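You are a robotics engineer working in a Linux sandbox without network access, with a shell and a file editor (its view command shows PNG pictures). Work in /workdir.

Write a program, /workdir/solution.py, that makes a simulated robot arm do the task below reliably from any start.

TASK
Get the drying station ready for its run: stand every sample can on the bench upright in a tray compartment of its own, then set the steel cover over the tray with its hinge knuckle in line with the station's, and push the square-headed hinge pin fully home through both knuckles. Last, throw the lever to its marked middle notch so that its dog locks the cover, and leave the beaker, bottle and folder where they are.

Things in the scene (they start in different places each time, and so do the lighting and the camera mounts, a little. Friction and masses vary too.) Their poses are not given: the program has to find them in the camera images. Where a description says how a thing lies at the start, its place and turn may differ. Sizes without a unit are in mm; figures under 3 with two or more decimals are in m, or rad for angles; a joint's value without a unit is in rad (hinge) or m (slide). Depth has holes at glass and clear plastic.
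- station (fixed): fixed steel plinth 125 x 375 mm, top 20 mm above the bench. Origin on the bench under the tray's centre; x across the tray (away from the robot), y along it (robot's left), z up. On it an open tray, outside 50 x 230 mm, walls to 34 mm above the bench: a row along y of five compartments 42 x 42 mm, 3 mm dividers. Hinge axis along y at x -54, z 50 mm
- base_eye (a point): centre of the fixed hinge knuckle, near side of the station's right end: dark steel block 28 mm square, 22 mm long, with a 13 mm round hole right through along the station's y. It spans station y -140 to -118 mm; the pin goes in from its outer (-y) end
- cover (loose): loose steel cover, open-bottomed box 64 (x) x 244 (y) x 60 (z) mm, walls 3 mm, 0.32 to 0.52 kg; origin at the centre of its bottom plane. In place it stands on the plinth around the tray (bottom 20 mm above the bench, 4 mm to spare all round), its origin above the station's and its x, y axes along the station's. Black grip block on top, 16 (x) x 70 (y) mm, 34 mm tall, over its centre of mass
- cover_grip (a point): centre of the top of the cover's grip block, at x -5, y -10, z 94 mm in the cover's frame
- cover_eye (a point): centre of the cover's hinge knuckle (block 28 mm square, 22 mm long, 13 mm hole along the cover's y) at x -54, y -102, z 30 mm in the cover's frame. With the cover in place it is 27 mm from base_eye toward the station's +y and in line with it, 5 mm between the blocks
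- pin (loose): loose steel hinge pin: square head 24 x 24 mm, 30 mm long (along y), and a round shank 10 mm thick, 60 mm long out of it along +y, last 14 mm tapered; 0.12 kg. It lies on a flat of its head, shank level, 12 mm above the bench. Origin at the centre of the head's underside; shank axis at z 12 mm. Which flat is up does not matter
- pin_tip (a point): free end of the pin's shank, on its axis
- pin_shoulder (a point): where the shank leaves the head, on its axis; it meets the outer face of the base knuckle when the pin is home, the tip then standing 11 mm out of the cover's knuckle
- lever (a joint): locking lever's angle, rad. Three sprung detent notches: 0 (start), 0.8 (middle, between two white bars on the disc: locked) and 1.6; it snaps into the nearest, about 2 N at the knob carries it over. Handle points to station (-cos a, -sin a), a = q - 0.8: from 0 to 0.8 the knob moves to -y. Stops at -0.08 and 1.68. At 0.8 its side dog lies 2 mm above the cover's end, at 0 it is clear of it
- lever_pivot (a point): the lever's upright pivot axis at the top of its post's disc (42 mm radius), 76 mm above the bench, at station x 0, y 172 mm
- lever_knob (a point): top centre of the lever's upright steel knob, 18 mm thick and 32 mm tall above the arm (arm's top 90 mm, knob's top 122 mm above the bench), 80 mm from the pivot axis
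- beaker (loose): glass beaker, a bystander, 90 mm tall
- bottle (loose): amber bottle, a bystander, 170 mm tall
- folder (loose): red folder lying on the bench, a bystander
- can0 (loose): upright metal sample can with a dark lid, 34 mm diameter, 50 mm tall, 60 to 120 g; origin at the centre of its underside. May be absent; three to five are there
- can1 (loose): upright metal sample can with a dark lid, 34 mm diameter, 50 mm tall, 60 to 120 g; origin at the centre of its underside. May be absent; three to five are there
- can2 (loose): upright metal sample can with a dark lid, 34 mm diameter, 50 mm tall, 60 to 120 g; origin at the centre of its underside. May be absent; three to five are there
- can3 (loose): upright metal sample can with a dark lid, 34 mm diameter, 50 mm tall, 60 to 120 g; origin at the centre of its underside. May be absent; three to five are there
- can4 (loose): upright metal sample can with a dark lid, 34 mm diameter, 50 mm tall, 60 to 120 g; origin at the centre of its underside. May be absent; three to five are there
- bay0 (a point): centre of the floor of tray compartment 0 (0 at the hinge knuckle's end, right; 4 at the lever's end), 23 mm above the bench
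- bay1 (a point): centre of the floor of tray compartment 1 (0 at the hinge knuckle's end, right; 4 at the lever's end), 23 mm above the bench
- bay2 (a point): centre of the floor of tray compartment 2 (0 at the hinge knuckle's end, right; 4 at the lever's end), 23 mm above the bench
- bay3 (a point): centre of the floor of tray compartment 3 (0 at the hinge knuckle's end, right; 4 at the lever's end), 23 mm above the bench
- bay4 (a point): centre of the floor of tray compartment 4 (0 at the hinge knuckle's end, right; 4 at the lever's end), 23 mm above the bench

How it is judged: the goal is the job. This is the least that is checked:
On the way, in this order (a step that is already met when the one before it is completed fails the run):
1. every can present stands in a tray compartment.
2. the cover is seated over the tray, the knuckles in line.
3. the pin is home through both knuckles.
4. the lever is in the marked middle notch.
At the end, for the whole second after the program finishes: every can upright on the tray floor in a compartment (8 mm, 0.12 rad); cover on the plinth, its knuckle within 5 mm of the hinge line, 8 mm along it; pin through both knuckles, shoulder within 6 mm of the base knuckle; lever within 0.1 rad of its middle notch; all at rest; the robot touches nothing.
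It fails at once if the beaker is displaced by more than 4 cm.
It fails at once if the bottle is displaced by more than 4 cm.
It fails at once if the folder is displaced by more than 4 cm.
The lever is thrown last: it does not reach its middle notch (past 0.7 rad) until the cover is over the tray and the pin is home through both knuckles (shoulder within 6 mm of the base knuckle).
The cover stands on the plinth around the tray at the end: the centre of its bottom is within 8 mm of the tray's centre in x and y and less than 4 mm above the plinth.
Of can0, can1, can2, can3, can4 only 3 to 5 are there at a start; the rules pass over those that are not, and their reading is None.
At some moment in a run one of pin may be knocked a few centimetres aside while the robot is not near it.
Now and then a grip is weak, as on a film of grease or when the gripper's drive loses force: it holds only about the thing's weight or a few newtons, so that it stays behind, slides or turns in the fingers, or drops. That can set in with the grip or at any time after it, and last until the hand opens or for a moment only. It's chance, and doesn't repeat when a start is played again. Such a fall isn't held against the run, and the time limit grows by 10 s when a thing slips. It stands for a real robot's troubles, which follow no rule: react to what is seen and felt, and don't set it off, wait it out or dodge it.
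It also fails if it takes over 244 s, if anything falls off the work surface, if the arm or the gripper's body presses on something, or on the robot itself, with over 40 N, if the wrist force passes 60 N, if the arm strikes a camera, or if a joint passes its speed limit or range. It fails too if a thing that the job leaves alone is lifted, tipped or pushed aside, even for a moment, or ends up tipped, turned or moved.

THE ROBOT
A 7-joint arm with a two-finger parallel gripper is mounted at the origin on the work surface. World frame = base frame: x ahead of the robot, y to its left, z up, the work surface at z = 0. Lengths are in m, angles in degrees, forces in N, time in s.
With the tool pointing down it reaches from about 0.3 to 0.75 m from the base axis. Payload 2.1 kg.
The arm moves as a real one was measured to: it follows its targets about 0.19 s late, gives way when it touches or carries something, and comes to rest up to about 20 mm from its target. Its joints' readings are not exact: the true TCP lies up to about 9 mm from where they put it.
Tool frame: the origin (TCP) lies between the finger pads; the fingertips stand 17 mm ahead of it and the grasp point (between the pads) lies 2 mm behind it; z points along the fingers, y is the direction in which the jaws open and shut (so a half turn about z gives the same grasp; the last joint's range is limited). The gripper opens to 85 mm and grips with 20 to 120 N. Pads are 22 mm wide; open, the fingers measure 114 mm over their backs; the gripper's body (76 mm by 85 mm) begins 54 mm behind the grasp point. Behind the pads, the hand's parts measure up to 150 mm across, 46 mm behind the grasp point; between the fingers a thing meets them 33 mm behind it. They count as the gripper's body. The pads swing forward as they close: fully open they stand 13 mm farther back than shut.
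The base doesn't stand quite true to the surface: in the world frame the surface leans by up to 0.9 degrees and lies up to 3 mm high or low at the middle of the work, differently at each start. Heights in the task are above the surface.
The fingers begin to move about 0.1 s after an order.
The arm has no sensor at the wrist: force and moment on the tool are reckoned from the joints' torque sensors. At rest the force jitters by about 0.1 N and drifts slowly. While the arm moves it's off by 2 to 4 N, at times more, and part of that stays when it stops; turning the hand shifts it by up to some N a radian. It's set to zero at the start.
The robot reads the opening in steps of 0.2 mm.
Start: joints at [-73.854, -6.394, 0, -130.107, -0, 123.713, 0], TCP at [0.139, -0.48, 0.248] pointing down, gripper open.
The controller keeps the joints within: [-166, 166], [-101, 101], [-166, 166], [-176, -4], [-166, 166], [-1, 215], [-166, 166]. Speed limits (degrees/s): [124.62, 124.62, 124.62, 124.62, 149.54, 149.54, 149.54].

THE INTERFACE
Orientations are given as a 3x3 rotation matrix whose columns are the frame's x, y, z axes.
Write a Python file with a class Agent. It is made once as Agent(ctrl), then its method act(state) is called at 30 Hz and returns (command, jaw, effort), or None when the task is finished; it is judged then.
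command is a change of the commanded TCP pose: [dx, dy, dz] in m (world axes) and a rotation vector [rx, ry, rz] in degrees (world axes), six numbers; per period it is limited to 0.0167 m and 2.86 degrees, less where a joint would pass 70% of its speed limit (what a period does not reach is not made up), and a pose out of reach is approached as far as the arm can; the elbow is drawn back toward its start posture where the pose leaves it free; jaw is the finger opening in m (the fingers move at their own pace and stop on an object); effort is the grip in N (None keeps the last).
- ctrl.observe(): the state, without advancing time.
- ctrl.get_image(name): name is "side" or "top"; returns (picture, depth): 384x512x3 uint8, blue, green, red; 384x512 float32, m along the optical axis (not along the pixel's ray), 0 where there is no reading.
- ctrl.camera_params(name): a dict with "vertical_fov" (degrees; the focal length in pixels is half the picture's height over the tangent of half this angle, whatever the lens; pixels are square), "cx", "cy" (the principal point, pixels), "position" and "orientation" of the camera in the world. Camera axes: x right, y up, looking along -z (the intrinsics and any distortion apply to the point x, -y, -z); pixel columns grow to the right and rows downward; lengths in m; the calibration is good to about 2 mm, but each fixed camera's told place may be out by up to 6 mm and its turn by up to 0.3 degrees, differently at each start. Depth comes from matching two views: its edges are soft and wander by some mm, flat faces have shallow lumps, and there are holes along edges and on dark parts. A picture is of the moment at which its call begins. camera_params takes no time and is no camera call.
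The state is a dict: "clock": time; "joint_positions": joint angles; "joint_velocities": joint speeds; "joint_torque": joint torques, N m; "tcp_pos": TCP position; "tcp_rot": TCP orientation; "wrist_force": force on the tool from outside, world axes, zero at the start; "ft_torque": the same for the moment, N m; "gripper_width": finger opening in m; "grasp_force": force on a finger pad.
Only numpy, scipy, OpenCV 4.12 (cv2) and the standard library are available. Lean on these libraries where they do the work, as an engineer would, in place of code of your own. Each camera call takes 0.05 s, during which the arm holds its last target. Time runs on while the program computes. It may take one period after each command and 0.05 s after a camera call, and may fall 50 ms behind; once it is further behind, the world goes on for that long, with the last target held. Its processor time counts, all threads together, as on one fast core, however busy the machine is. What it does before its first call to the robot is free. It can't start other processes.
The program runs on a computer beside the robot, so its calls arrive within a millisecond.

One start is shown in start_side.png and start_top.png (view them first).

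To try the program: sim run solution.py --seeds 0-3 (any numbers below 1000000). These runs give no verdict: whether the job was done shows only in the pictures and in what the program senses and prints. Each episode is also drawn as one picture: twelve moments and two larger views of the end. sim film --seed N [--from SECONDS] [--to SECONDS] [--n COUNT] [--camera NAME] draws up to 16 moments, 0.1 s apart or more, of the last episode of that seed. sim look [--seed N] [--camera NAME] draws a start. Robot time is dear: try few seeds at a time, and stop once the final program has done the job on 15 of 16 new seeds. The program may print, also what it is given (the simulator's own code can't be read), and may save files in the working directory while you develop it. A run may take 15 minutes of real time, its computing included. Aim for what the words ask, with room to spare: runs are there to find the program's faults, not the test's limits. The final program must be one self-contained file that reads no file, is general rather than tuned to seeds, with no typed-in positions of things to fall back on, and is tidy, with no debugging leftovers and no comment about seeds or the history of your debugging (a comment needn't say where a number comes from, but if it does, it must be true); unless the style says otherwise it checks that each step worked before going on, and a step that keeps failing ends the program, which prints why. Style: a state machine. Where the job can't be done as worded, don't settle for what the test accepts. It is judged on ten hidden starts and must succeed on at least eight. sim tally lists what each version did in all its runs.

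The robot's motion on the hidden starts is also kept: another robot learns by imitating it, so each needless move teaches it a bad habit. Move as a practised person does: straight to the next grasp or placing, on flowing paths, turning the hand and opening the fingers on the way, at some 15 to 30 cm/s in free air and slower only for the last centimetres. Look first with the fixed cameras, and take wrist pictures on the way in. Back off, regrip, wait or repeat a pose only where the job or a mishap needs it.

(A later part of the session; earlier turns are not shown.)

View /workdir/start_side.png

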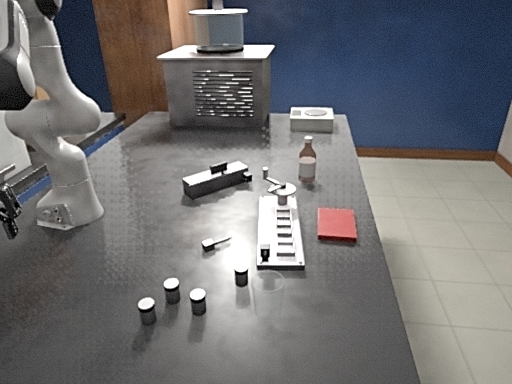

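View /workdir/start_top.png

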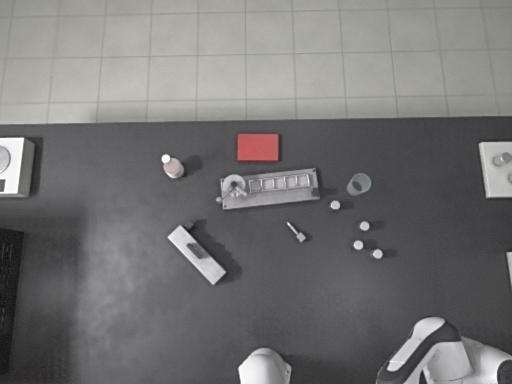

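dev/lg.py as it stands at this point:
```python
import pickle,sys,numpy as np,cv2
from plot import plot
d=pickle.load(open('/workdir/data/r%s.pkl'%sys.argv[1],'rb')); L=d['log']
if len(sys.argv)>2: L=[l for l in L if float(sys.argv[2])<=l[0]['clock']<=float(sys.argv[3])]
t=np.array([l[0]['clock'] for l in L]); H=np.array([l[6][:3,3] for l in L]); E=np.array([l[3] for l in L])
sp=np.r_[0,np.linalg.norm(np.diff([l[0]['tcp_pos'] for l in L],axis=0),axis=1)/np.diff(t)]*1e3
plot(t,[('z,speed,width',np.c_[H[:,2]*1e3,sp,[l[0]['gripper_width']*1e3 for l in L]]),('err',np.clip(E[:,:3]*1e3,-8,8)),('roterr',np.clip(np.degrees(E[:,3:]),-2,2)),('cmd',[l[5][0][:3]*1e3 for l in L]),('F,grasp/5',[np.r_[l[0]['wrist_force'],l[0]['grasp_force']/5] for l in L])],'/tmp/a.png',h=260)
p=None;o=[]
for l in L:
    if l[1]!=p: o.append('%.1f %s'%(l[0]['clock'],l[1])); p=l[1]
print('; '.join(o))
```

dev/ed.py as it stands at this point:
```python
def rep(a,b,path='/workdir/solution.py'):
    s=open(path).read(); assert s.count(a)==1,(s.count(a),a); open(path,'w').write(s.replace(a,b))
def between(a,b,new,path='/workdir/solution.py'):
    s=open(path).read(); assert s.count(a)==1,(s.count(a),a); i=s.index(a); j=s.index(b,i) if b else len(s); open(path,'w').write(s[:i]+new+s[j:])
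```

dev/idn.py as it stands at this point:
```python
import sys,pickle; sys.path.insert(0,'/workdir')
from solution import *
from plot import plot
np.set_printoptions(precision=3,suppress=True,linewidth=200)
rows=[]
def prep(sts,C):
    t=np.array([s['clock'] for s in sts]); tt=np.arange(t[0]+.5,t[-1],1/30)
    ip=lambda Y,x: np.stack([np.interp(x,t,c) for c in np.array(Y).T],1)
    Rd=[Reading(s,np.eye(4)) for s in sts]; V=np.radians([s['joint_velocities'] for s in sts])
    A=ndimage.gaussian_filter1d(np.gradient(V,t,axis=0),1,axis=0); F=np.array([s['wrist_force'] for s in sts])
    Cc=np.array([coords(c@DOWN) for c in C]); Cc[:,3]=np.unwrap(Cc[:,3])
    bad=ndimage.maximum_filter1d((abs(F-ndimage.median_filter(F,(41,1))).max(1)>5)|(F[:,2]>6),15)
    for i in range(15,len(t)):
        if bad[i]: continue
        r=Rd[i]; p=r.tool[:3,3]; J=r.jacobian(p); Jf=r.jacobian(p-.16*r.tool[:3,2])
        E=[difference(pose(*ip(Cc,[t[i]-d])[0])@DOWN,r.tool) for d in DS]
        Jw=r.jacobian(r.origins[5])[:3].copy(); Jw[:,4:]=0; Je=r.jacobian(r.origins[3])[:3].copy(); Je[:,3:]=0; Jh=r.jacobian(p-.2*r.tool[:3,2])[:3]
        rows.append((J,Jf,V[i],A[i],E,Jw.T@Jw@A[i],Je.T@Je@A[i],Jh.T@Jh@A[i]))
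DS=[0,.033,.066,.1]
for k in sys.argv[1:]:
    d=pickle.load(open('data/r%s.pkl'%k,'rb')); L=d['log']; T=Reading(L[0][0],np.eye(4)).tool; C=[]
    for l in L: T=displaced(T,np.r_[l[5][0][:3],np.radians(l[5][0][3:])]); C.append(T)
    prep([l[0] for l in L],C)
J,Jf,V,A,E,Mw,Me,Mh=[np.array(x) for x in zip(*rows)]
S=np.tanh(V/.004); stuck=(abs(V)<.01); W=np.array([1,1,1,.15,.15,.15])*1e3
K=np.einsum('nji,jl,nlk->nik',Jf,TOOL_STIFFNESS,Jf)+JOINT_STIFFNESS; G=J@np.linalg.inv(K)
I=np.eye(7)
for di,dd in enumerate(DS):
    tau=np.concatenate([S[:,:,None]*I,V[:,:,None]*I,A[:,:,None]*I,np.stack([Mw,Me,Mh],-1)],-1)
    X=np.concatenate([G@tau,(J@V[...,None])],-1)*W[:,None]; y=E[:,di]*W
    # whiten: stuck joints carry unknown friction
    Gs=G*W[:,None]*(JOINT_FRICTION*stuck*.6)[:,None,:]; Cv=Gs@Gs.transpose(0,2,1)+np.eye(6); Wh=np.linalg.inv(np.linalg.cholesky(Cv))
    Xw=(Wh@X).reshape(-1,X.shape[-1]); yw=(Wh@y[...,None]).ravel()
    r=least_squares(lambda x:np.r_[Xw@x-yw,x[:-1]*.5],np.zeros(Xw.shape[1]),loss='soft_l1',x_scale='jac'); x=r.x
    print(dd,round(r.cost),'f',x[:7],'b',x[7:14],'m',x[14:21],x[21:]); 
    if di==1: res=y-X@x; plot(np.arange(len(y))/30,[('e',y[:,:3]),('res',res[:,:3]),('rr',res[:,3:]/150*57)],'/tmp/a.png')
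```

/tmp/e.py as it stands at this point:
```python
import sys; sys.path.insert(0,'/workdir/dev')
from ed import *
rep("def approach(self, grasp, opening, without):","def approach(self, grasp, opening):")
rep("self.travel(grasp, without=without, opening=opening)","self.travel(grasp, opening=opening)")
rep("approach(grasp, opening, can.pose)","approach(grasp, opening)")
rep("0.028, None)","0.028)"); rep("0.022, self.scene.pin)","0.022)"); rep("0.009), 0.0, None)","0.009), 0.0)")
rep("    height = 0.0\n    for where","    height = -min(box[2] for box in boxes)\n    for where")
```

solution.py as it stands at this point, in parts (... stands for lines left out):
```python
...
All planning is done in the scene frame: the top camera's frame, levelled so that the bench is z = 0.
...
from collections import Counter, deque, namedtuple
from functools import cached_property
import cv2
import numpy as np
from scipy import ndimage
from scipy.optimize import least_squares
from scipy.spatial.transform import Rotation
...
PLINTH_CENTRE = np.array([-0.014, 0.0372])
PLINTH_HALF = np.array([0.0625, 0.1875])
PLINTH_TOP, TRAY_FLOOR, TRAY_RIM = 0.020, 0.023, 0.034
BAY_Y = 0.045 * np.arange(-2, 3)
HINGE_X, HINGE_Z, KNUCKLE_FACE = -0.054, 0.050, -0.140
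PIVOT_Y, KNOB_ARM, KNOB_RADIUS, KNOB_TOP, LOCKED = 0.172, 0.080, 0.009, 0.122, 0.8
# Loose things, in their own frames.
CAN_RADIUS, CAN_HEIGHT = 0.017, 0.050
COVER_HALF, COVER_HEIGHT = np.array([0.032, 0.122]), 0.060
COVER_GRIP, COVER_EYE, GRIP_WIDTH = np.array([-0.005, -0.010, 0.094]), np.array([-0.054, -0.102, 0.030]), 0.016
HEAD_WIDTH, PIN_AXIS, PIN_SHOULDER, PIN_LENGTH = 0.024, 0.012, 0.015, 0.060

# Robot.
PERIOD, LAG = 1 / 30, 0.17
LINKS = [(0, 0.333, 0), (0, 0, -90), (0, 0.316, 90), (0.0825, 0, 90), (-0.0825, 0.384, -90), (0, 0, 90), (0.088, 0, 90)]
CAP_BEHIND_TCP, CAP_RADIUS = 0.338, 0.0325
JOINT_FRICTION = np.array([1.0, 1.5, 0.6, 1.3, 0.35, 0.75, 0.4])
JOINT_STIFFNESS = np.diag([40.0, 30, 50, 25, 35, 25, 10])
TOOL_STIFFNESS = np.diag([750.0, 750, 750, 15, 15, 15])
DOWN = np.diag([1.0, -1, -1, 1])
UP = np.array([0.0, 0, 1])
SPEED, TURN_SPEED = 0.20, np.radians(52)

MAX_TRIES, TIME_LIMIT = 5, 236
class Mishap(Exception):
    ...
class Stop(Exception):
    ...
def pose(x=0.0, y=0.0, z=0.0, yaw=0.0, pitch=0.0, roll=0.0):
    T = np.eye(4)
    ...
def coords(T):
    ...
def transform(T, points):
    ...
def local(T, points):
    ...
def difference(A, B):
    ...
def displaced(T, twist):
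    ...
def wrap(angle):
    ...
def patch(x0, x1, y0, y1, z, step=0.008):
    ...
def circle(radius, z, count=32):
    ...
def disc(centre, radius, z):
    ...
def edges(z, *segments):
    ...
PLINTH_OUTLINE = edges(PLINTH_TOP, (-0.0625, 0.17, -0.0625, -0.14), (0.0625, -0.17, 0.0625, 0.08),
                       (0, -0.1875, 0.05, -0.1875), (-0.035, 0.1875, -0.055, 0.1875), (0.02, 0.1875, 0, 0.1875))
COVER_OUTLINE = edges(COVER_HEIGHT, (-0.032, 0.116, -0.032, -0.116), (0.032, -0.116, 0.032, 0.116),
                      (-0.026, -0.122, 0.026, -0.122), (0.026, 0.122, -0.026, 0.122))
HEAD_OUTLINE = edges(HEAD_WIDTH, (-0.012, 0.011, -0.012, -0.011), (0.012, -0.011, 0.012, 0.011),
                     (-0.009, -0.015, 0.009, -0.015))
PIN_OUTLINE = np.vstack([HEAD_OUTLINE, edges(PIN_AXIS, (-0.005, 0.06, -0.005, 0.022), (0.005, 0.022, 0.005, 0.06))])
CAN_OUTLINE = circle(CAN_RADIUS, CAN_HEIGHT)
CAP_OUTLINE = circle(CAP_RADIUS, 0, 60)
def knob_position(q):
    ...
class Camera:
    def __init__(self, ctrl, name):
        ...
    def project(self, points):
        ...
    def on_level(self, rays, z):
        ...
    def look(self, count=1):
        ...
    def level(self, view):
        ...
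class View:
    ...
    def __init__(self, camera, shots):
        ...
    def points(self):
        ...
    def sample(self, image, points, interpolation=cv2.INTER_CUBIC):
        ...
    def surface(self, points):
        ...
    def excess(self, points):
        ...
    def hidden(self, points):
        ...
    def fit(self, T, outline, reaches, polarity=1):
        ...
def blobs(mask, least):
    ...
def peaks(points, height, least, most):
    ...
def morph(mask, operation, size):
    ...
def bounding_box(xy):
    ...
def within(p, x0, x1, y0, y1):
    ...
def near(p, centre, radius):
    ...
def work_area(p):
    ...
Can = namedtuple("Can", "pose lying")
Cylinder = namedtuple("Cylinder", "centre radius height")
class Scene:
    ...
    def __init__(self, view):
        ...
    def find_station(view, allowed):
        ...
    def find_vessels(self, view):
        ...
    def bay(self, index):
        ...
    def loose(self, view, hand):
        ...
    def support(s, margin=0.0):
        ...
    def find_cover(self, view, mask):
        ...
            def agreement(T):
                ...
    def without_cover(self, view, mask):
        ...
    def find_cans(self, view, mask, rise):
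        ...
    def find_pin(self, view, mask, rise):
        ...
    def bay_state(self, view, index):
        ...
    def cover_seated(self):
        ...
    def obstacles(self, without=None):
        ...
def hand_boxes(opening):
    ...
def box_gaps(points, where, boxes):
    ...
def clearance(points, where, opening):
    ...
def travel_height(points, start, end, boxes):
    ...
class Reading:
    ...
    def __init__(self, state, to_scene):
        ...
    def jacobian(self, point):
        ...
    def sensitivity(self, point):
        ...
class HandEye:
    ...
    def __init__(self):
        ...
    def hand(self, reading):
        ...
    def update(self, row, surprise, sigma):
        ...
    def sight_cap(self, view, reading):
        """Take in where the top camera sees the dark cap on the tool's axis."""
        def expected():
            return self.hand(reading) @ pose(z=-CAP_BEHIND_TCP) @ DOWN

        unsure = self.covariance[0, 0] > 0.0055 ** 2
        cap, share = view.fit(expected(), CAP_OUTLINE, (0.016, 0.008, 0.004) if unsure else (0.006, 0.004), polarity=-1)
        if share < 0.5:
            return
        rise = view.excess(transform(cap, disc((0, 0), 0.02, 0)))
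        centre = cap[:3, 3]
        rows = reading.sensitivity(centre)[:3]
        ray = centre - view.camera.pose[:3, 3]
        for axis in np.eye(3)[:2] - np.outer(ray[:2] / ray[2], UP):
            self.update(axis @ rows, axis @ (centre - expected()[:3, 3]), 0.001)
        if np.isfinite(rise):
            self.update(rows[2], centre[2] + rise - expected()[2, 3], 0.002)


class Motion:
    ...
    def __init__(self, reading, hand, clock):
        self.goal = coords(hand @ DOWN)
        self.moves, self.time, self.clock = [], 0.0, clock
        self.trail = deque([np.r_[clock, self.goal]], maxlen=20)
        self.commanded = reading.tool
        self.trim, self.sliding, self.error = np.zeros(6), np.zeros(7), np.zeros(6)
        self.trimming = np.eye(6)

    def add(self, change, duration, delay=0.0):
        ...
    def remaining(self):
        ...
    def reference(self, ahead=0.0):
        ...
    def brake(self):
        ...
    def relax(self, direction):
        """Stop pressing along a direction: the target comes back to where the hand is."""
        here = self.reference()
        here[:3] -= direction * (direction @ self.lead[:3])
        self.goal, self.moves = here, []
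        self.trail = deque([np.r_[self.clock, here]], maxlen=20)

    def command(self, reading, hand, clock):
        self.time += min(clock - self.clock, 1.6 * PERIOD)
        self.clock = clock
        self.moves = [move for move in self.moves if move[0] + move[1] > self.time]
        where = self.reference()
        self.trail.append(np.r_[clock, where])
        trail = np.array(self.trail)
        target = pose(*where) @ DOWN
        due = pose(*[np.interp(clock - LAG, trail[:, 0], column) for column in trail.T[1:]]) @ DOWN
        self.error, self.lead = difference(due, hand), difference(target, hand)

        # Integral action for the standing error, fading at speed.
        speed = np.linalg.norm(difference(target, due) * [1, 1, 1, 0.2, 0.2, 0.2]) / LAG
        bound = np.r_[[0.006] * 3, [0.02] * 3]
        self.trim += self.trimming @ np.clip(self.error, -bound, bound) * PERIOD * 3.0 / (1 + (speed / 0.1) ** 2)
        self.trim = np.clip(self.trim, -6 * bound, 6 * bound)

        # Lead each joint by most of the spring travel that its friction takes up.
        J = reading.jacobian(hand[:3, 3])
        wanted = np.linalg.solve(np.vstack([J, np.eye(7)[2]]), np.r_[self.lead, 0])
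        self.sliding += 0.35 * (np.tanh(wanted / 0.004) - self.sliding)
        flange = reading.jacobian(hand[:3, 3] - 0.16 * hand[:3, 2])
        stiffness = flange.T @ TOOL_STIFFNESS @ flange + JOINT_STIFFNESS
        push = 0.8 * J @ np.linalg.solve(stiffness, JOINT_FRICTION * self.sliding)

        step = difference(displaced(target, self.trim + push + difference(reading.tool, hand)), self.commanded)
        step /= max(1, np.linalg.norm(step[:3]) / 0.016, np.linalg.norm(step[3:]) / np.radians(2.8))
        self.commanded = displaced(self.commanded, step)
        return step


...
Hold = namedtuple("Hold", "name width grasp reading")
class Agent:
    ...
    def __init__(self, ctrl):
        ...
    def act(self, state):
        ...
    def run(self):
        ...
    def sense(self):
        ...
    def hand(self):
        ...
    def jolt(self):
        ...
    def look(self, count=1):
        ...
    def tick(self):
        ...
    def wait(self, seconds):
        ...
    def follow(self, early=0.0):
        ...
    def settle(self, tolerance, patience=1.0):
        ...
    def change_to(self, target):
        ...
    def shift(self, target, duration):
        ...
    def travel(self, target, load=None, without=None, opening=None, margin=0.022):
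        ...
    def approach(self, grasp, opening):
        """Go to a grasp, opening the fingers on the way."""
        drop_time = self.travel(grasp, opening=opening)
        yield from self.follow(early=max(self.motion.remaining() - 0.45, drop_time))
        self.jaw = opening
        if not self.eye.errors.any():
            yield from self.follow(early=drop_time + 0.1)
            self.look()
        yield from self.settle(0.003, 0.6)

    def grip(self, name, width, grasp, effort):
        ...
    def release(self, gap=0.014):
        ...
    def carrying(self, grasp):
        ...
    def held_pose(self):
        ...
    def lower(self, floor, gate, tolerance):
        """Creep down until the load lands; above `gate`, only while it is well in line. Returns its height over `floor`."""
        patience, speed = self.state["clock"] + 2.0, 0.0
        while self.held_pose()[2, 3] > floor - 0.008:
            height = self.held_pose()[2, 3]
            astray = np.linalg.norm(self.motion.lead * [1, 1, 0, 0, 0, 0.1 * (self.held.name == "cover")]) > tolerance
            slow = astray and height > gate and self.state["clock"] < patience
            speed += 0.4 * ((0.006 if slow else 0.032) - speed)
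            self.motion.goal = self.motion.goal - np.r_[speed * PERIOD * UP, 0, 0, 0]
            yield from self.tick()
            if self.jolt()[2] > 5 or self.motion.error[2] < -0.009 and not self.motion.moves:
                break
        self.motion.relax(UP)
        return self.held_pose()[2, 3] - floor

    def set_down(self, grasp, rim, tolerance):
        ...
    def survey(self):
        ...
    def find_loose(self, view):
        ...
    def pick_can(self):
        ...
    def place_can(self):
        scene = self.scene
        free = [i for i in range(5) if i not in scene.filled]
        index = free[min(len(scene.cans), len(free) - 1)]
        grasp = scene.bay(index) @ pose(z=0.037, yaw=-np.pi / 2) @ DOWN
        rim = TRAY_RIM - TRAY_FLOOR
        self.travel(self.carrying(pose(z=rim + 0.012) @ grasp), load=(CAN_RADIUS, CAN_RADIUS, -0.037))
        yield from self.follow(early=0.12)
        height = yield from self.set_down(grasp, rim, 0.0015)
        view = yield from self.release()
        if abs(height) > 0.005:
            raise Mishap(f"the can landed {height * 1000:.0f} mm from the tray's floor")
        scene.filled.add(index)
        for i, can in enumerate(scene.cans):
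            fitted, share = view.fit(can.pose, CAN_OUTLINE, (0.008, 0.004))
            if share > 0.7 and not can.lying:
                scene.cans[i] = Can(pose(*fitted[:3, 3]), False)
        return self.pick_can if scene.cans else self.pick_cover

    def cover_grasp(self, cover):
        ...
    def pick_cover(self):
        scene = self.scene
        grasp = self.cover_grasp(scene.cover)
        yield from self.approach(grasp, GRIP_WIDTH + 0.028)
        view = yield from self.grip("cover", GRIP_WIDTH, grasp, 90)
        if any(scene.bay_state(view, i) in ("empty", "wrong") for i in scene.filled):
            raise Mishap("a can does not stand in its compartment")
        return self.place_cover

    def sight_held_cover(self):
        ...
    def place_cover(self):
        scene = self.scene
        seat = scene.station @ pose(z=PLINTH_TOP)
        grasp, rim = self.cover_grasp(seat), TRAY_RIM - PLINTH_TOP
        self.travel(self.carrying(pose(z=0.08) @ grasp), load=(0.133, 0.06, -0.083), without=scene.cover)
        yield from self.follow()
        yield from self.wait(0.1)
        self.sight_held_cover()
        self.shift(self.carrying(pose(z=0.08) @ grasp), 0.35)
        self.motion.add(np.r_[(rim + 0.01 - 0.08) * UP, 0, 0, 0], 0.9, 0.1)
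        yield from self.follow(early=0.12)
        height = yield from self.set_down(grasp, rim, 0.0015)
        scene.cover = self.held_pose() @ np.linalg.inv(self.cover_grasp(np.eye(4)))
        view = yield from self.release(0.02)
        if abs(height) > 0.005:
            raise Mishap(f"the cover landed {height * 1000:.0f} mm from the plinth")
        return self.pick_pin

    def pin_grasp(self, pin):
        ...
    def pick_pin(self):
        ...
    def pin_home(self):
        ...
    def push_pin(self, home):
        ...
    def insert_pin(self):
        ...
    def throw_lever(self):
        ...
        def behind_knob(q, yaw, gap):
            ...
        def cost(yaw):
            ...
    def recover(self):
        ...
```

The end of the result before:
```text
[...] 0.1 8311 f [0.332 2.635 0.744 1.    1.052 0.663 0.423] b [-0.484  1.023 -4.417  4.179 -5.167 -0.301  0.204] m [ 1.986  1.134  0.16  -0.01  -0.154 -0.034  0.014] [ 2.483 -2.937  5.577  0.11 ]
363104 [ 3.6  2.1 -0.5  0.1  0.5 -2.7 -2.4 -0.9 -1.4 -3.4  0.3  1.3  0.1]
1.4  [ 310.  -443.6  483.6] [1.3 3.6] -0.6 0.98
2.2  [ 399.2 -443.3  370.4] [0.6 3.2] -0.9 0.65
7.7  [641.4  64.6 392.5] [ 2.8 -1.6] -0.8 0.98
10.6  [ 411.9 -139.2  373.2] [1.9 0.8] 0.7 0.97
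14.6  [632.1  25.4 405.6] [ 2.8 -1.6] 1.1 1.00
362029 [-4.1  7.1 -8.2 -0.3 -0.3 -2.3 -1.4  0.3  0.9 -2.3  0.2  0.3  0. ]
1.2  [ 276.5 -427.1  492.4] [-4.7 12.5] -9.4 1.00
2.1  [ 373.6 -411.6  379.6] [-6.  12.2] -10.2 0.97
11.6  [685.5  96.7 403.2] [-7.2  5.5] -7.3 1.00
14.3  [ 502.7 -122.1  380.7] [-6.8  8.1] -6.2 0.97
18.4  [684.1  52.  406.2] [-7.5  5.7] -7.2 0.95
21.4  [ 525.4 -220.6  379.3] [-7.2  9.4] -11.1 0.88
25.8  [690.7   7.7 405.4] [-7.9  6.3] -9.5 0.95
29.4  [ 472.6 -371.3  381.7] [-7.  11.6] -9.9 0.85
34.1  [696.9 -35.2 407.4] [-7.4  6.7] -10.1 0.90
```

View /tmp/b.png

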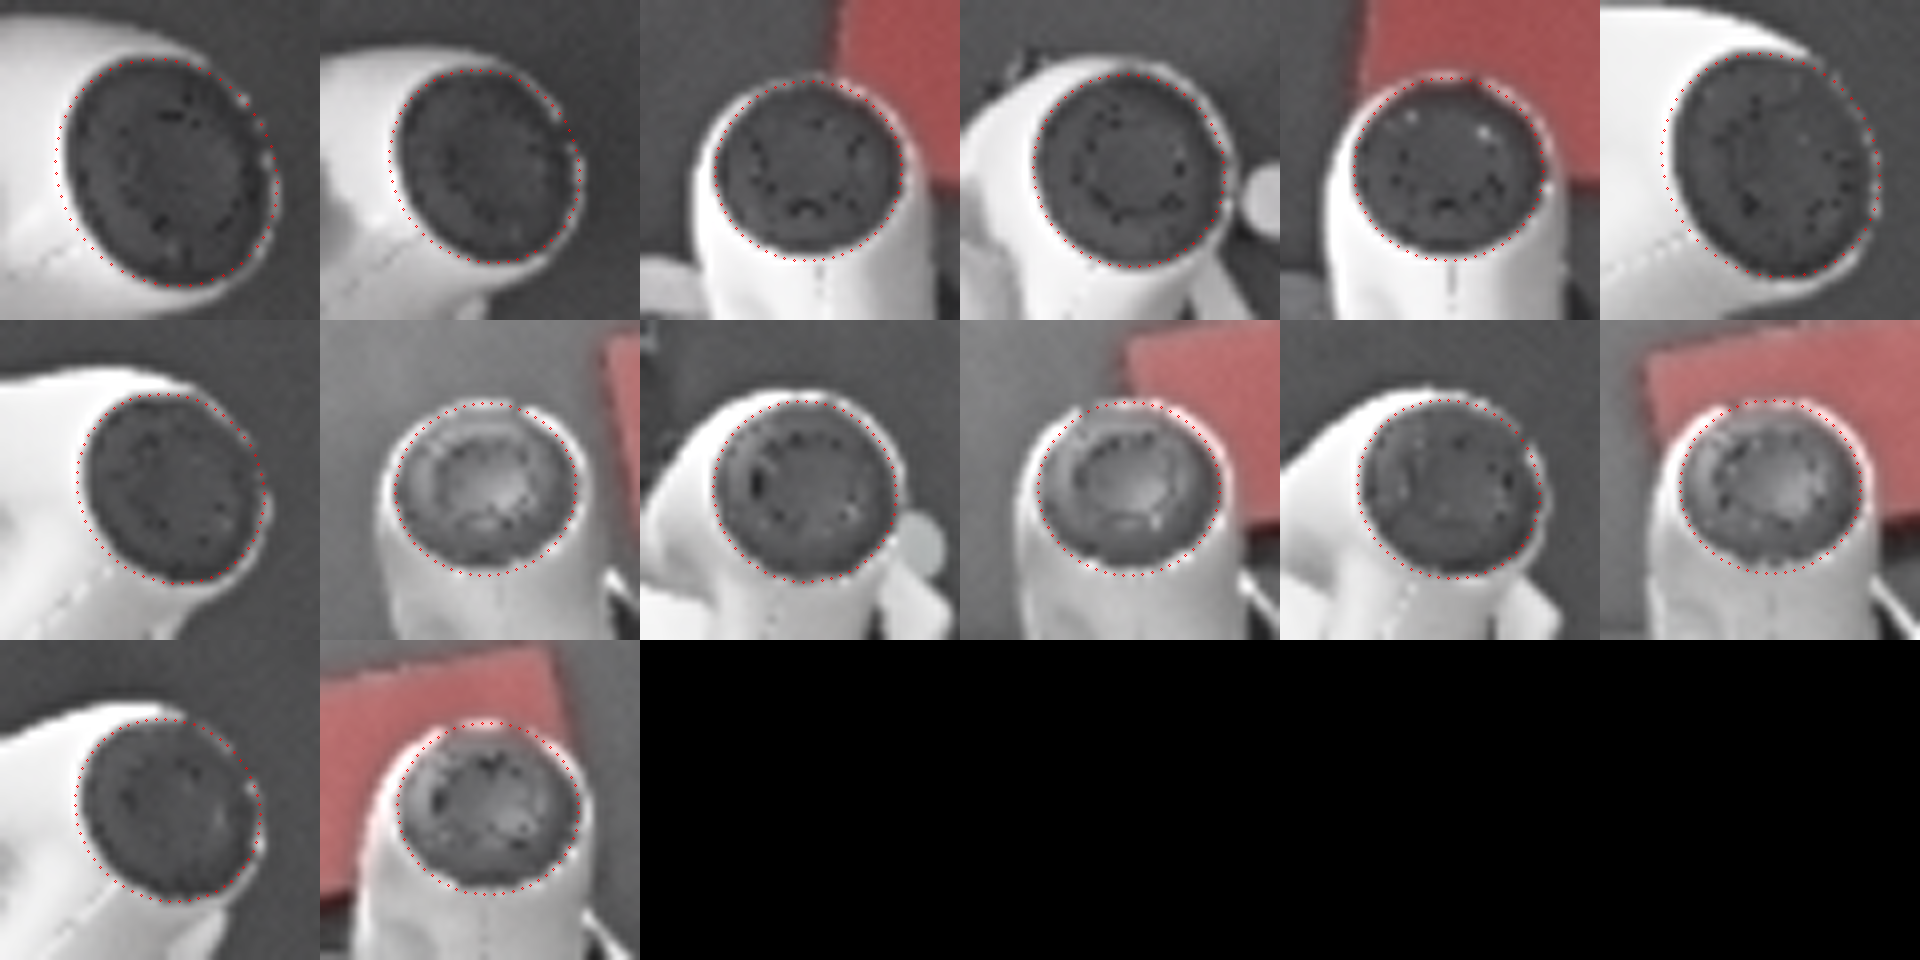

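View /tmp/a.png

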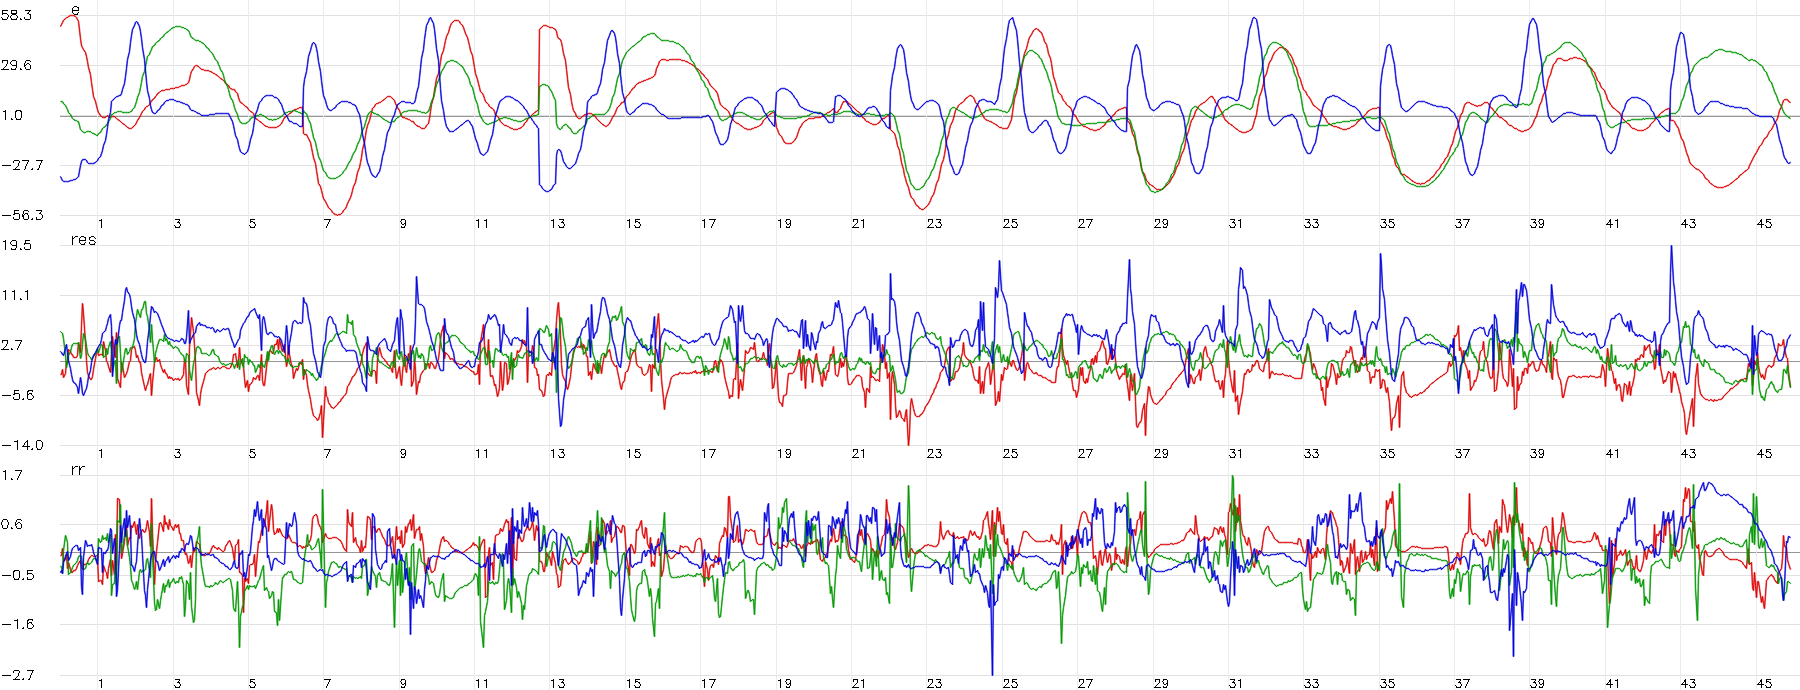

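```bash
cd /workdir; python3 - <<'E'
s=open('dev/idn.py').read()
s=s.replace("DS=[0,.033,.066,.1]","DS=[.033,.066,.1,.133,.166]")
i=s.index("    tau=np.conc"); j=s.index("    # whiten")
s=s[:i]+'''    tau=np.concatenate([S[:,:,None]*I,np.tile(I[:,[1,3,5]],(len(S),1,1)),(Mh+.04*A)[...,None],(V*[4,6,5,5,3,2,1])[...,None]],-1)
    X=np.concatenate([G@tau,(J@V[...,None]),(J@A[...,None])],-1)*W[:,None]; y=E[:,di]*W
'''+s[j:]
s=s.replace("x[:-1]*.5","x*.1").replace("'f',x[:7],'b',x[7:14],'m',x[14:21],x[21:]","'f',x[:7],'g',x[7:10],'m,b,lag,acc',x[10:]").replace("if di==1","if di==2")
open('dev/idn.py','w').write(s)
E
OMP_NUM_THREADS=1 python3 dev/idn.py 363104;OMP_NUM_THREADS=1 python3 dev/idn.py 362029; python3 dev/lg.py 362029 25 38
```

View /workdir/pics/film_19_1.png

```text
0.033 2207 f [0.2   1.814 0.154 1.363 0.393 0.315 0.269] g [-2.257  0.208  0.283] m,b,lag,acc [1.648 0.601 0.173 0.018]
0.066 1766 f [0.112 1.847 0.114 1.376 0.43  0.335 0.268] g [-2.288  0.305  0.279] m,b,lag,acc [1.246 0.62  0.143 0.014]
0.1 1491 f [-0.041  1.879  0.069  1.389  0.477  0.344  0.267] g [-2.319  0.401  0.272] m,b,lag,acc [0.456 0.63  0.112 0.011]
0.133 1379 f [-0.222  1.837  0.053  1.375  0.516  0.343  0.26 ] g [-2.311  0.454  0.266] m,b,lag,acc [-1.052  0.648  0.081  0.01 ]
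0.166 1375 f [-0.364  1.784  0.066  1.336  0.534  0.331  0.252] g [-2.332  0.521  0.264] m,b,lag,acc [-2.436  0.66   0.05   0.008]
0.033 5208 f [0.208 1.814 0.361 1.302 0.74  0.32  0.321] g [-2.49   0.281  0.107] m,b,lag,acc [4.343 0.675 0.169 0.015]
0.066 4131 f [0.147 1.849 0.312 1.388 0.748 0.354 0.316] g [-2.486  0.376  0.099] m,b,lag,acc [3.854 0.672 0.139 0.012]
0.1 3463 f [-0.025  1.884  0.255  1.414  0.777  0.378  0.306] g [-2.454  0.421  0.087] m,b,lag,acc [3.254 0.673 0.109 0.009]
0.133 3242 f [-0.198  1.872  0.232  1.397  0.806  0.38   0.295] g [-2.476  0.493  0.081] m,b,lag,acc [1.468 0.68  0.079 0.007]
0.166 3311 f [-0.334  1.801  0.258  1.376  0.829  0.357  0.284] g [-2.49   0.554  0.079] m,b,lag,acc [-0.729  0.694  0.047  0.007]
25.0 place_can/set_down/lower/lower; 25.7 place_can/release; 25.9 pick_can/approach/follow; 26.4 pick_can/approach/settle/follow; 28.8 pick_can/approach/settle; 29.4 pick_can/grip; 29.7 place_can/follow; 32.3 place_can/set_down/lower/lower; 34.0 place_can/release; 34.2 pick_cover/approach/follow; 34.7 pick_cover/approach/settle/follow
```

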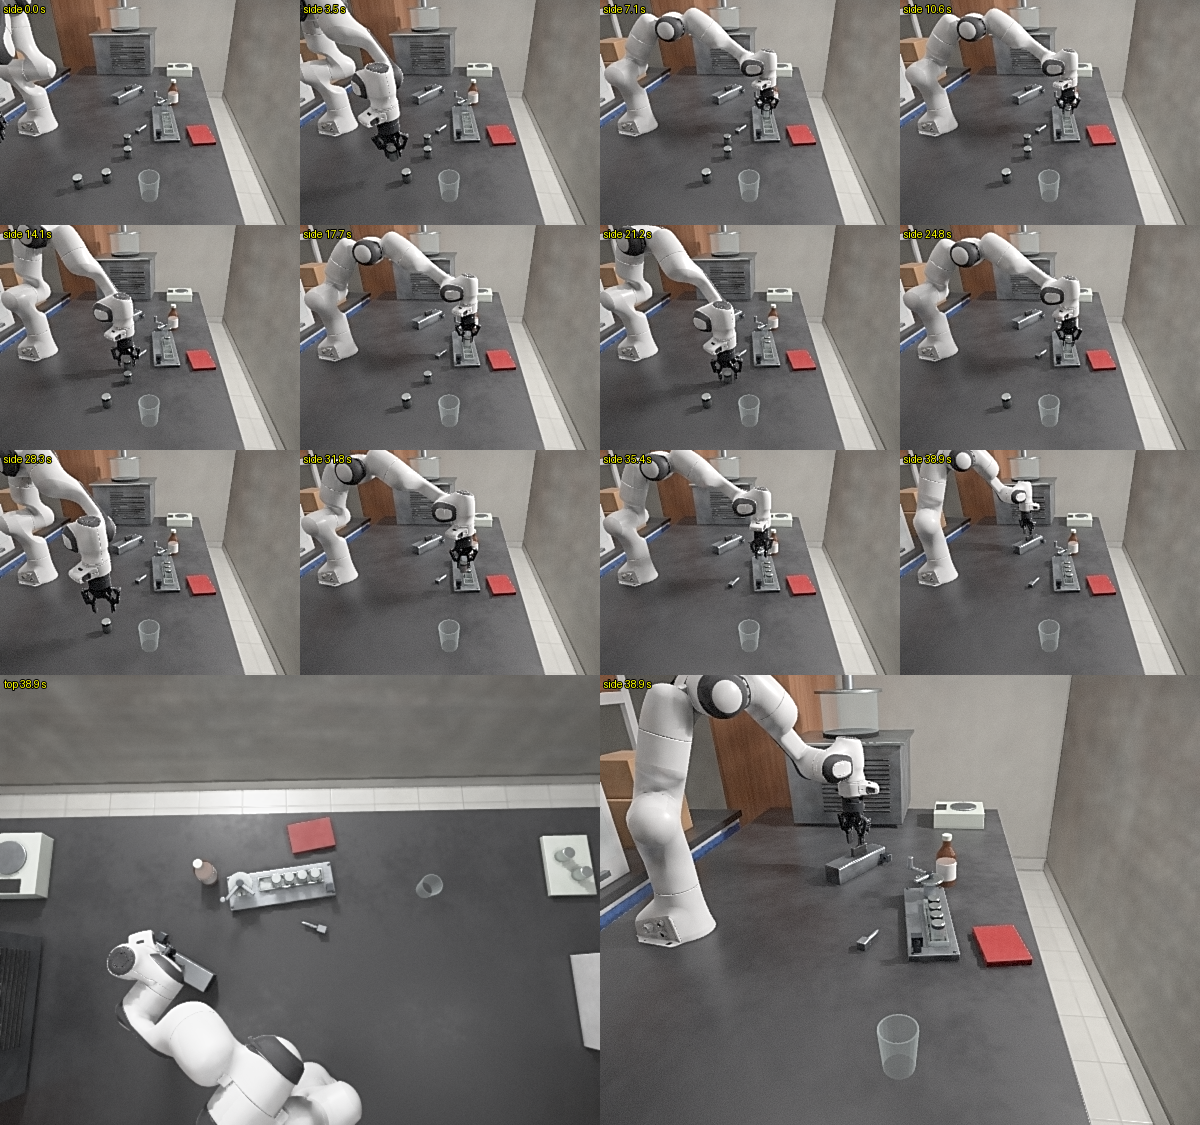

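```bash
cd /workdir; cat > /tmp/e.py <<'E'
import sys; sys.path.insert(0,'/workdir/dev')
from ed import *
rep("1 / 30, 0.17","1 / 30, 0.225")
rep("[1.0, 1.5, 0.6, 1.3, 0.35, 0.75, 0.4]","[0.4, 1.85, 0.3, 1.38, 0.5, 0.4, 0.3]")
rep("CAP_BEHIND_TCP, CAP_RADIUS = 0.338, 0.0325","CAP_BEHIND_TCP, CAP_RADIUS, CAP_DOME = 0.332, 0.0325, 0.006")
rep("disc((0, 0), 0.02, 0)))","disc((0, 0), 0.02, CAP_DOME)))")
rep("""        here = self.reference()
        here[:3] -= direction * (direction @ self.lead[:3])
""","""        here, slack = self.reference(), direction * (direction @ self.lead[:3])
        here[:3] -= slack
        self.offset[:3] += slack
""")
rep("        self.trimming = np.eye(6)\n\n    def add","        self.offset, self.trimming = np.zeros(6), np.eye(6)\n\n    def add")
rep("        step = difference(displaced(target, self.trim + push + difference(reading.tool, hand)), self.commanded)","        self.offset += 0.35 * (difference(reading.tool, hand) - self.offset)\n        step = difference(displaced(target, self.trim + push + self.offset), self.commanded)")
rep("""        if not self.eye.errors.any():
            yield from self.follow(early=drop_time + 0.1)""","""        if sight:
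            yield from self.follow(early=drop_time + 0.1)""")
rep("def approach(self, grasp, opening):","def approach(self, grasp, opening, sight=False):")
rep("approach(grasp, opening)\n","approach(grasp, opening, sight=not scene.filled)\n")
rep("GRIP_WIDTH + 0.028)","GRIP_WIDTH + 0.032, sight=True)")
rep("""        if abs(height) > 0.005:
            raise Mishap(f"the can landed {height * 1000:.0f} mm from the tray's floor")
""","")
rep("self.motion.error[2] < -0.009","self.motion.error[2] < -0.008")
E
python3 /tmp/e.py; time sim run dev/wrap.py --seeds 1-3; python3 dev/lg.py 362029 0 20
```

View /tmp/a.png

```text
seed 1: ran (39.9 s, 0.05 s of it while the program computed)
  peaks (forces smoothed over 0.04 s; joint_speed as a share of its limit): {'wrist_N': 11.26, 'joint_speed': 0.4}
  printed:
      t7.7 land -2.1 lat [1.1 0.7]
      t14.1 land 0.3 lat [0.4 0.5]
      t21.3 land -0.5 lat [-0.5 -0. ]
      t29.5 land -0.6 lat [1.  0.3]
      t38.4 land 48.1 lat [ 0.9 -0.7]
    38.6 s, place_cover: the cover landed 48 mm from the plinth
    Stopped: no recovery yet.
    log 362029
seed 2: ran (38.38 s, 0.06 s of it while the program computed)
  peaks (forces smoothed over 0.04 s; joint_speed as a share of its limit): {'wrist_N': 10.17, 'joint_speed': 0.43}
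  printed:
      t7.0 land -2.0 lat [-0.1 -0.3]
      t13.4 land -0.3 lat [-0.7 -0. ]
      t20.0 land -0.1 lat [0.3 0.4]
      t27.3 land 0.3 lat [-0.7  0.2]
      t36.9 land 43.7 lat [0.4 0.1]
    37.1 s, place_cover: the cover landed 44 mm from the plinth
    Stopped: no recovery yet.
    log 353111
seed 3: ran (35.89 s, 0.17 s of it while the program computed)
  peaks (forces smoothed over 0.04 s; joint_speed as a share of its limit): {'wrist_N': 13.64, 'joint_speed': 0.5}
  printed:
      t7.1 land 9.8 lat [-1.5  0.5]
      t8.8 land 5.9 lat [3.7 0.3]
      t15.9 land 0.6 lat [-1.4  0. ]
      t23.1 land -0.1 lat [-1.6  0.5]
      t30.2 land -0.4 lat [-0.4 -0.1]
    34.6 s, pick_cover: a can does not stand in its compartment
    Stopped: no recovery yet.
    log 349582
seed 1 drawn, picture: /workdir/pics/film_22_1.png
seed 2 drawn, picture: /workdir/pics/film_22_2.png
seed 3 drawn, picture: /workdir/pics/film_22_3.png
3 run
0.0 pick_can/approach/follow; 1.2 pick_can/approach/settle/follow; 2.0 pick_can/approach/settle; 2.1 pick_can/grip; 2.4 place_can/follow; 5.8 place_can/set_down/lower/lower; 7.7 place_can/release; 7.9 pick_can/approach/follow; 8.3 pick_can/approach/settle/follow; 10.0 pick_can/approach/settle; 10.4 pick_can/grip; 10.8 place_can/follow; 12.6 place_can/set_down/lower/lower; 14.1 place_can/release; 14.2 pick_can/approach/follow; 14.7 pick_can/approach/settle/follow; 16.5 pick_can/approach/settle; 16.9 pick_can/grip; 17.2 place_can/follow; 19.2 place_can/set_down/lower/lower

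real	1m58.753s
user	0m0.069s
sys	0m0.034s
```

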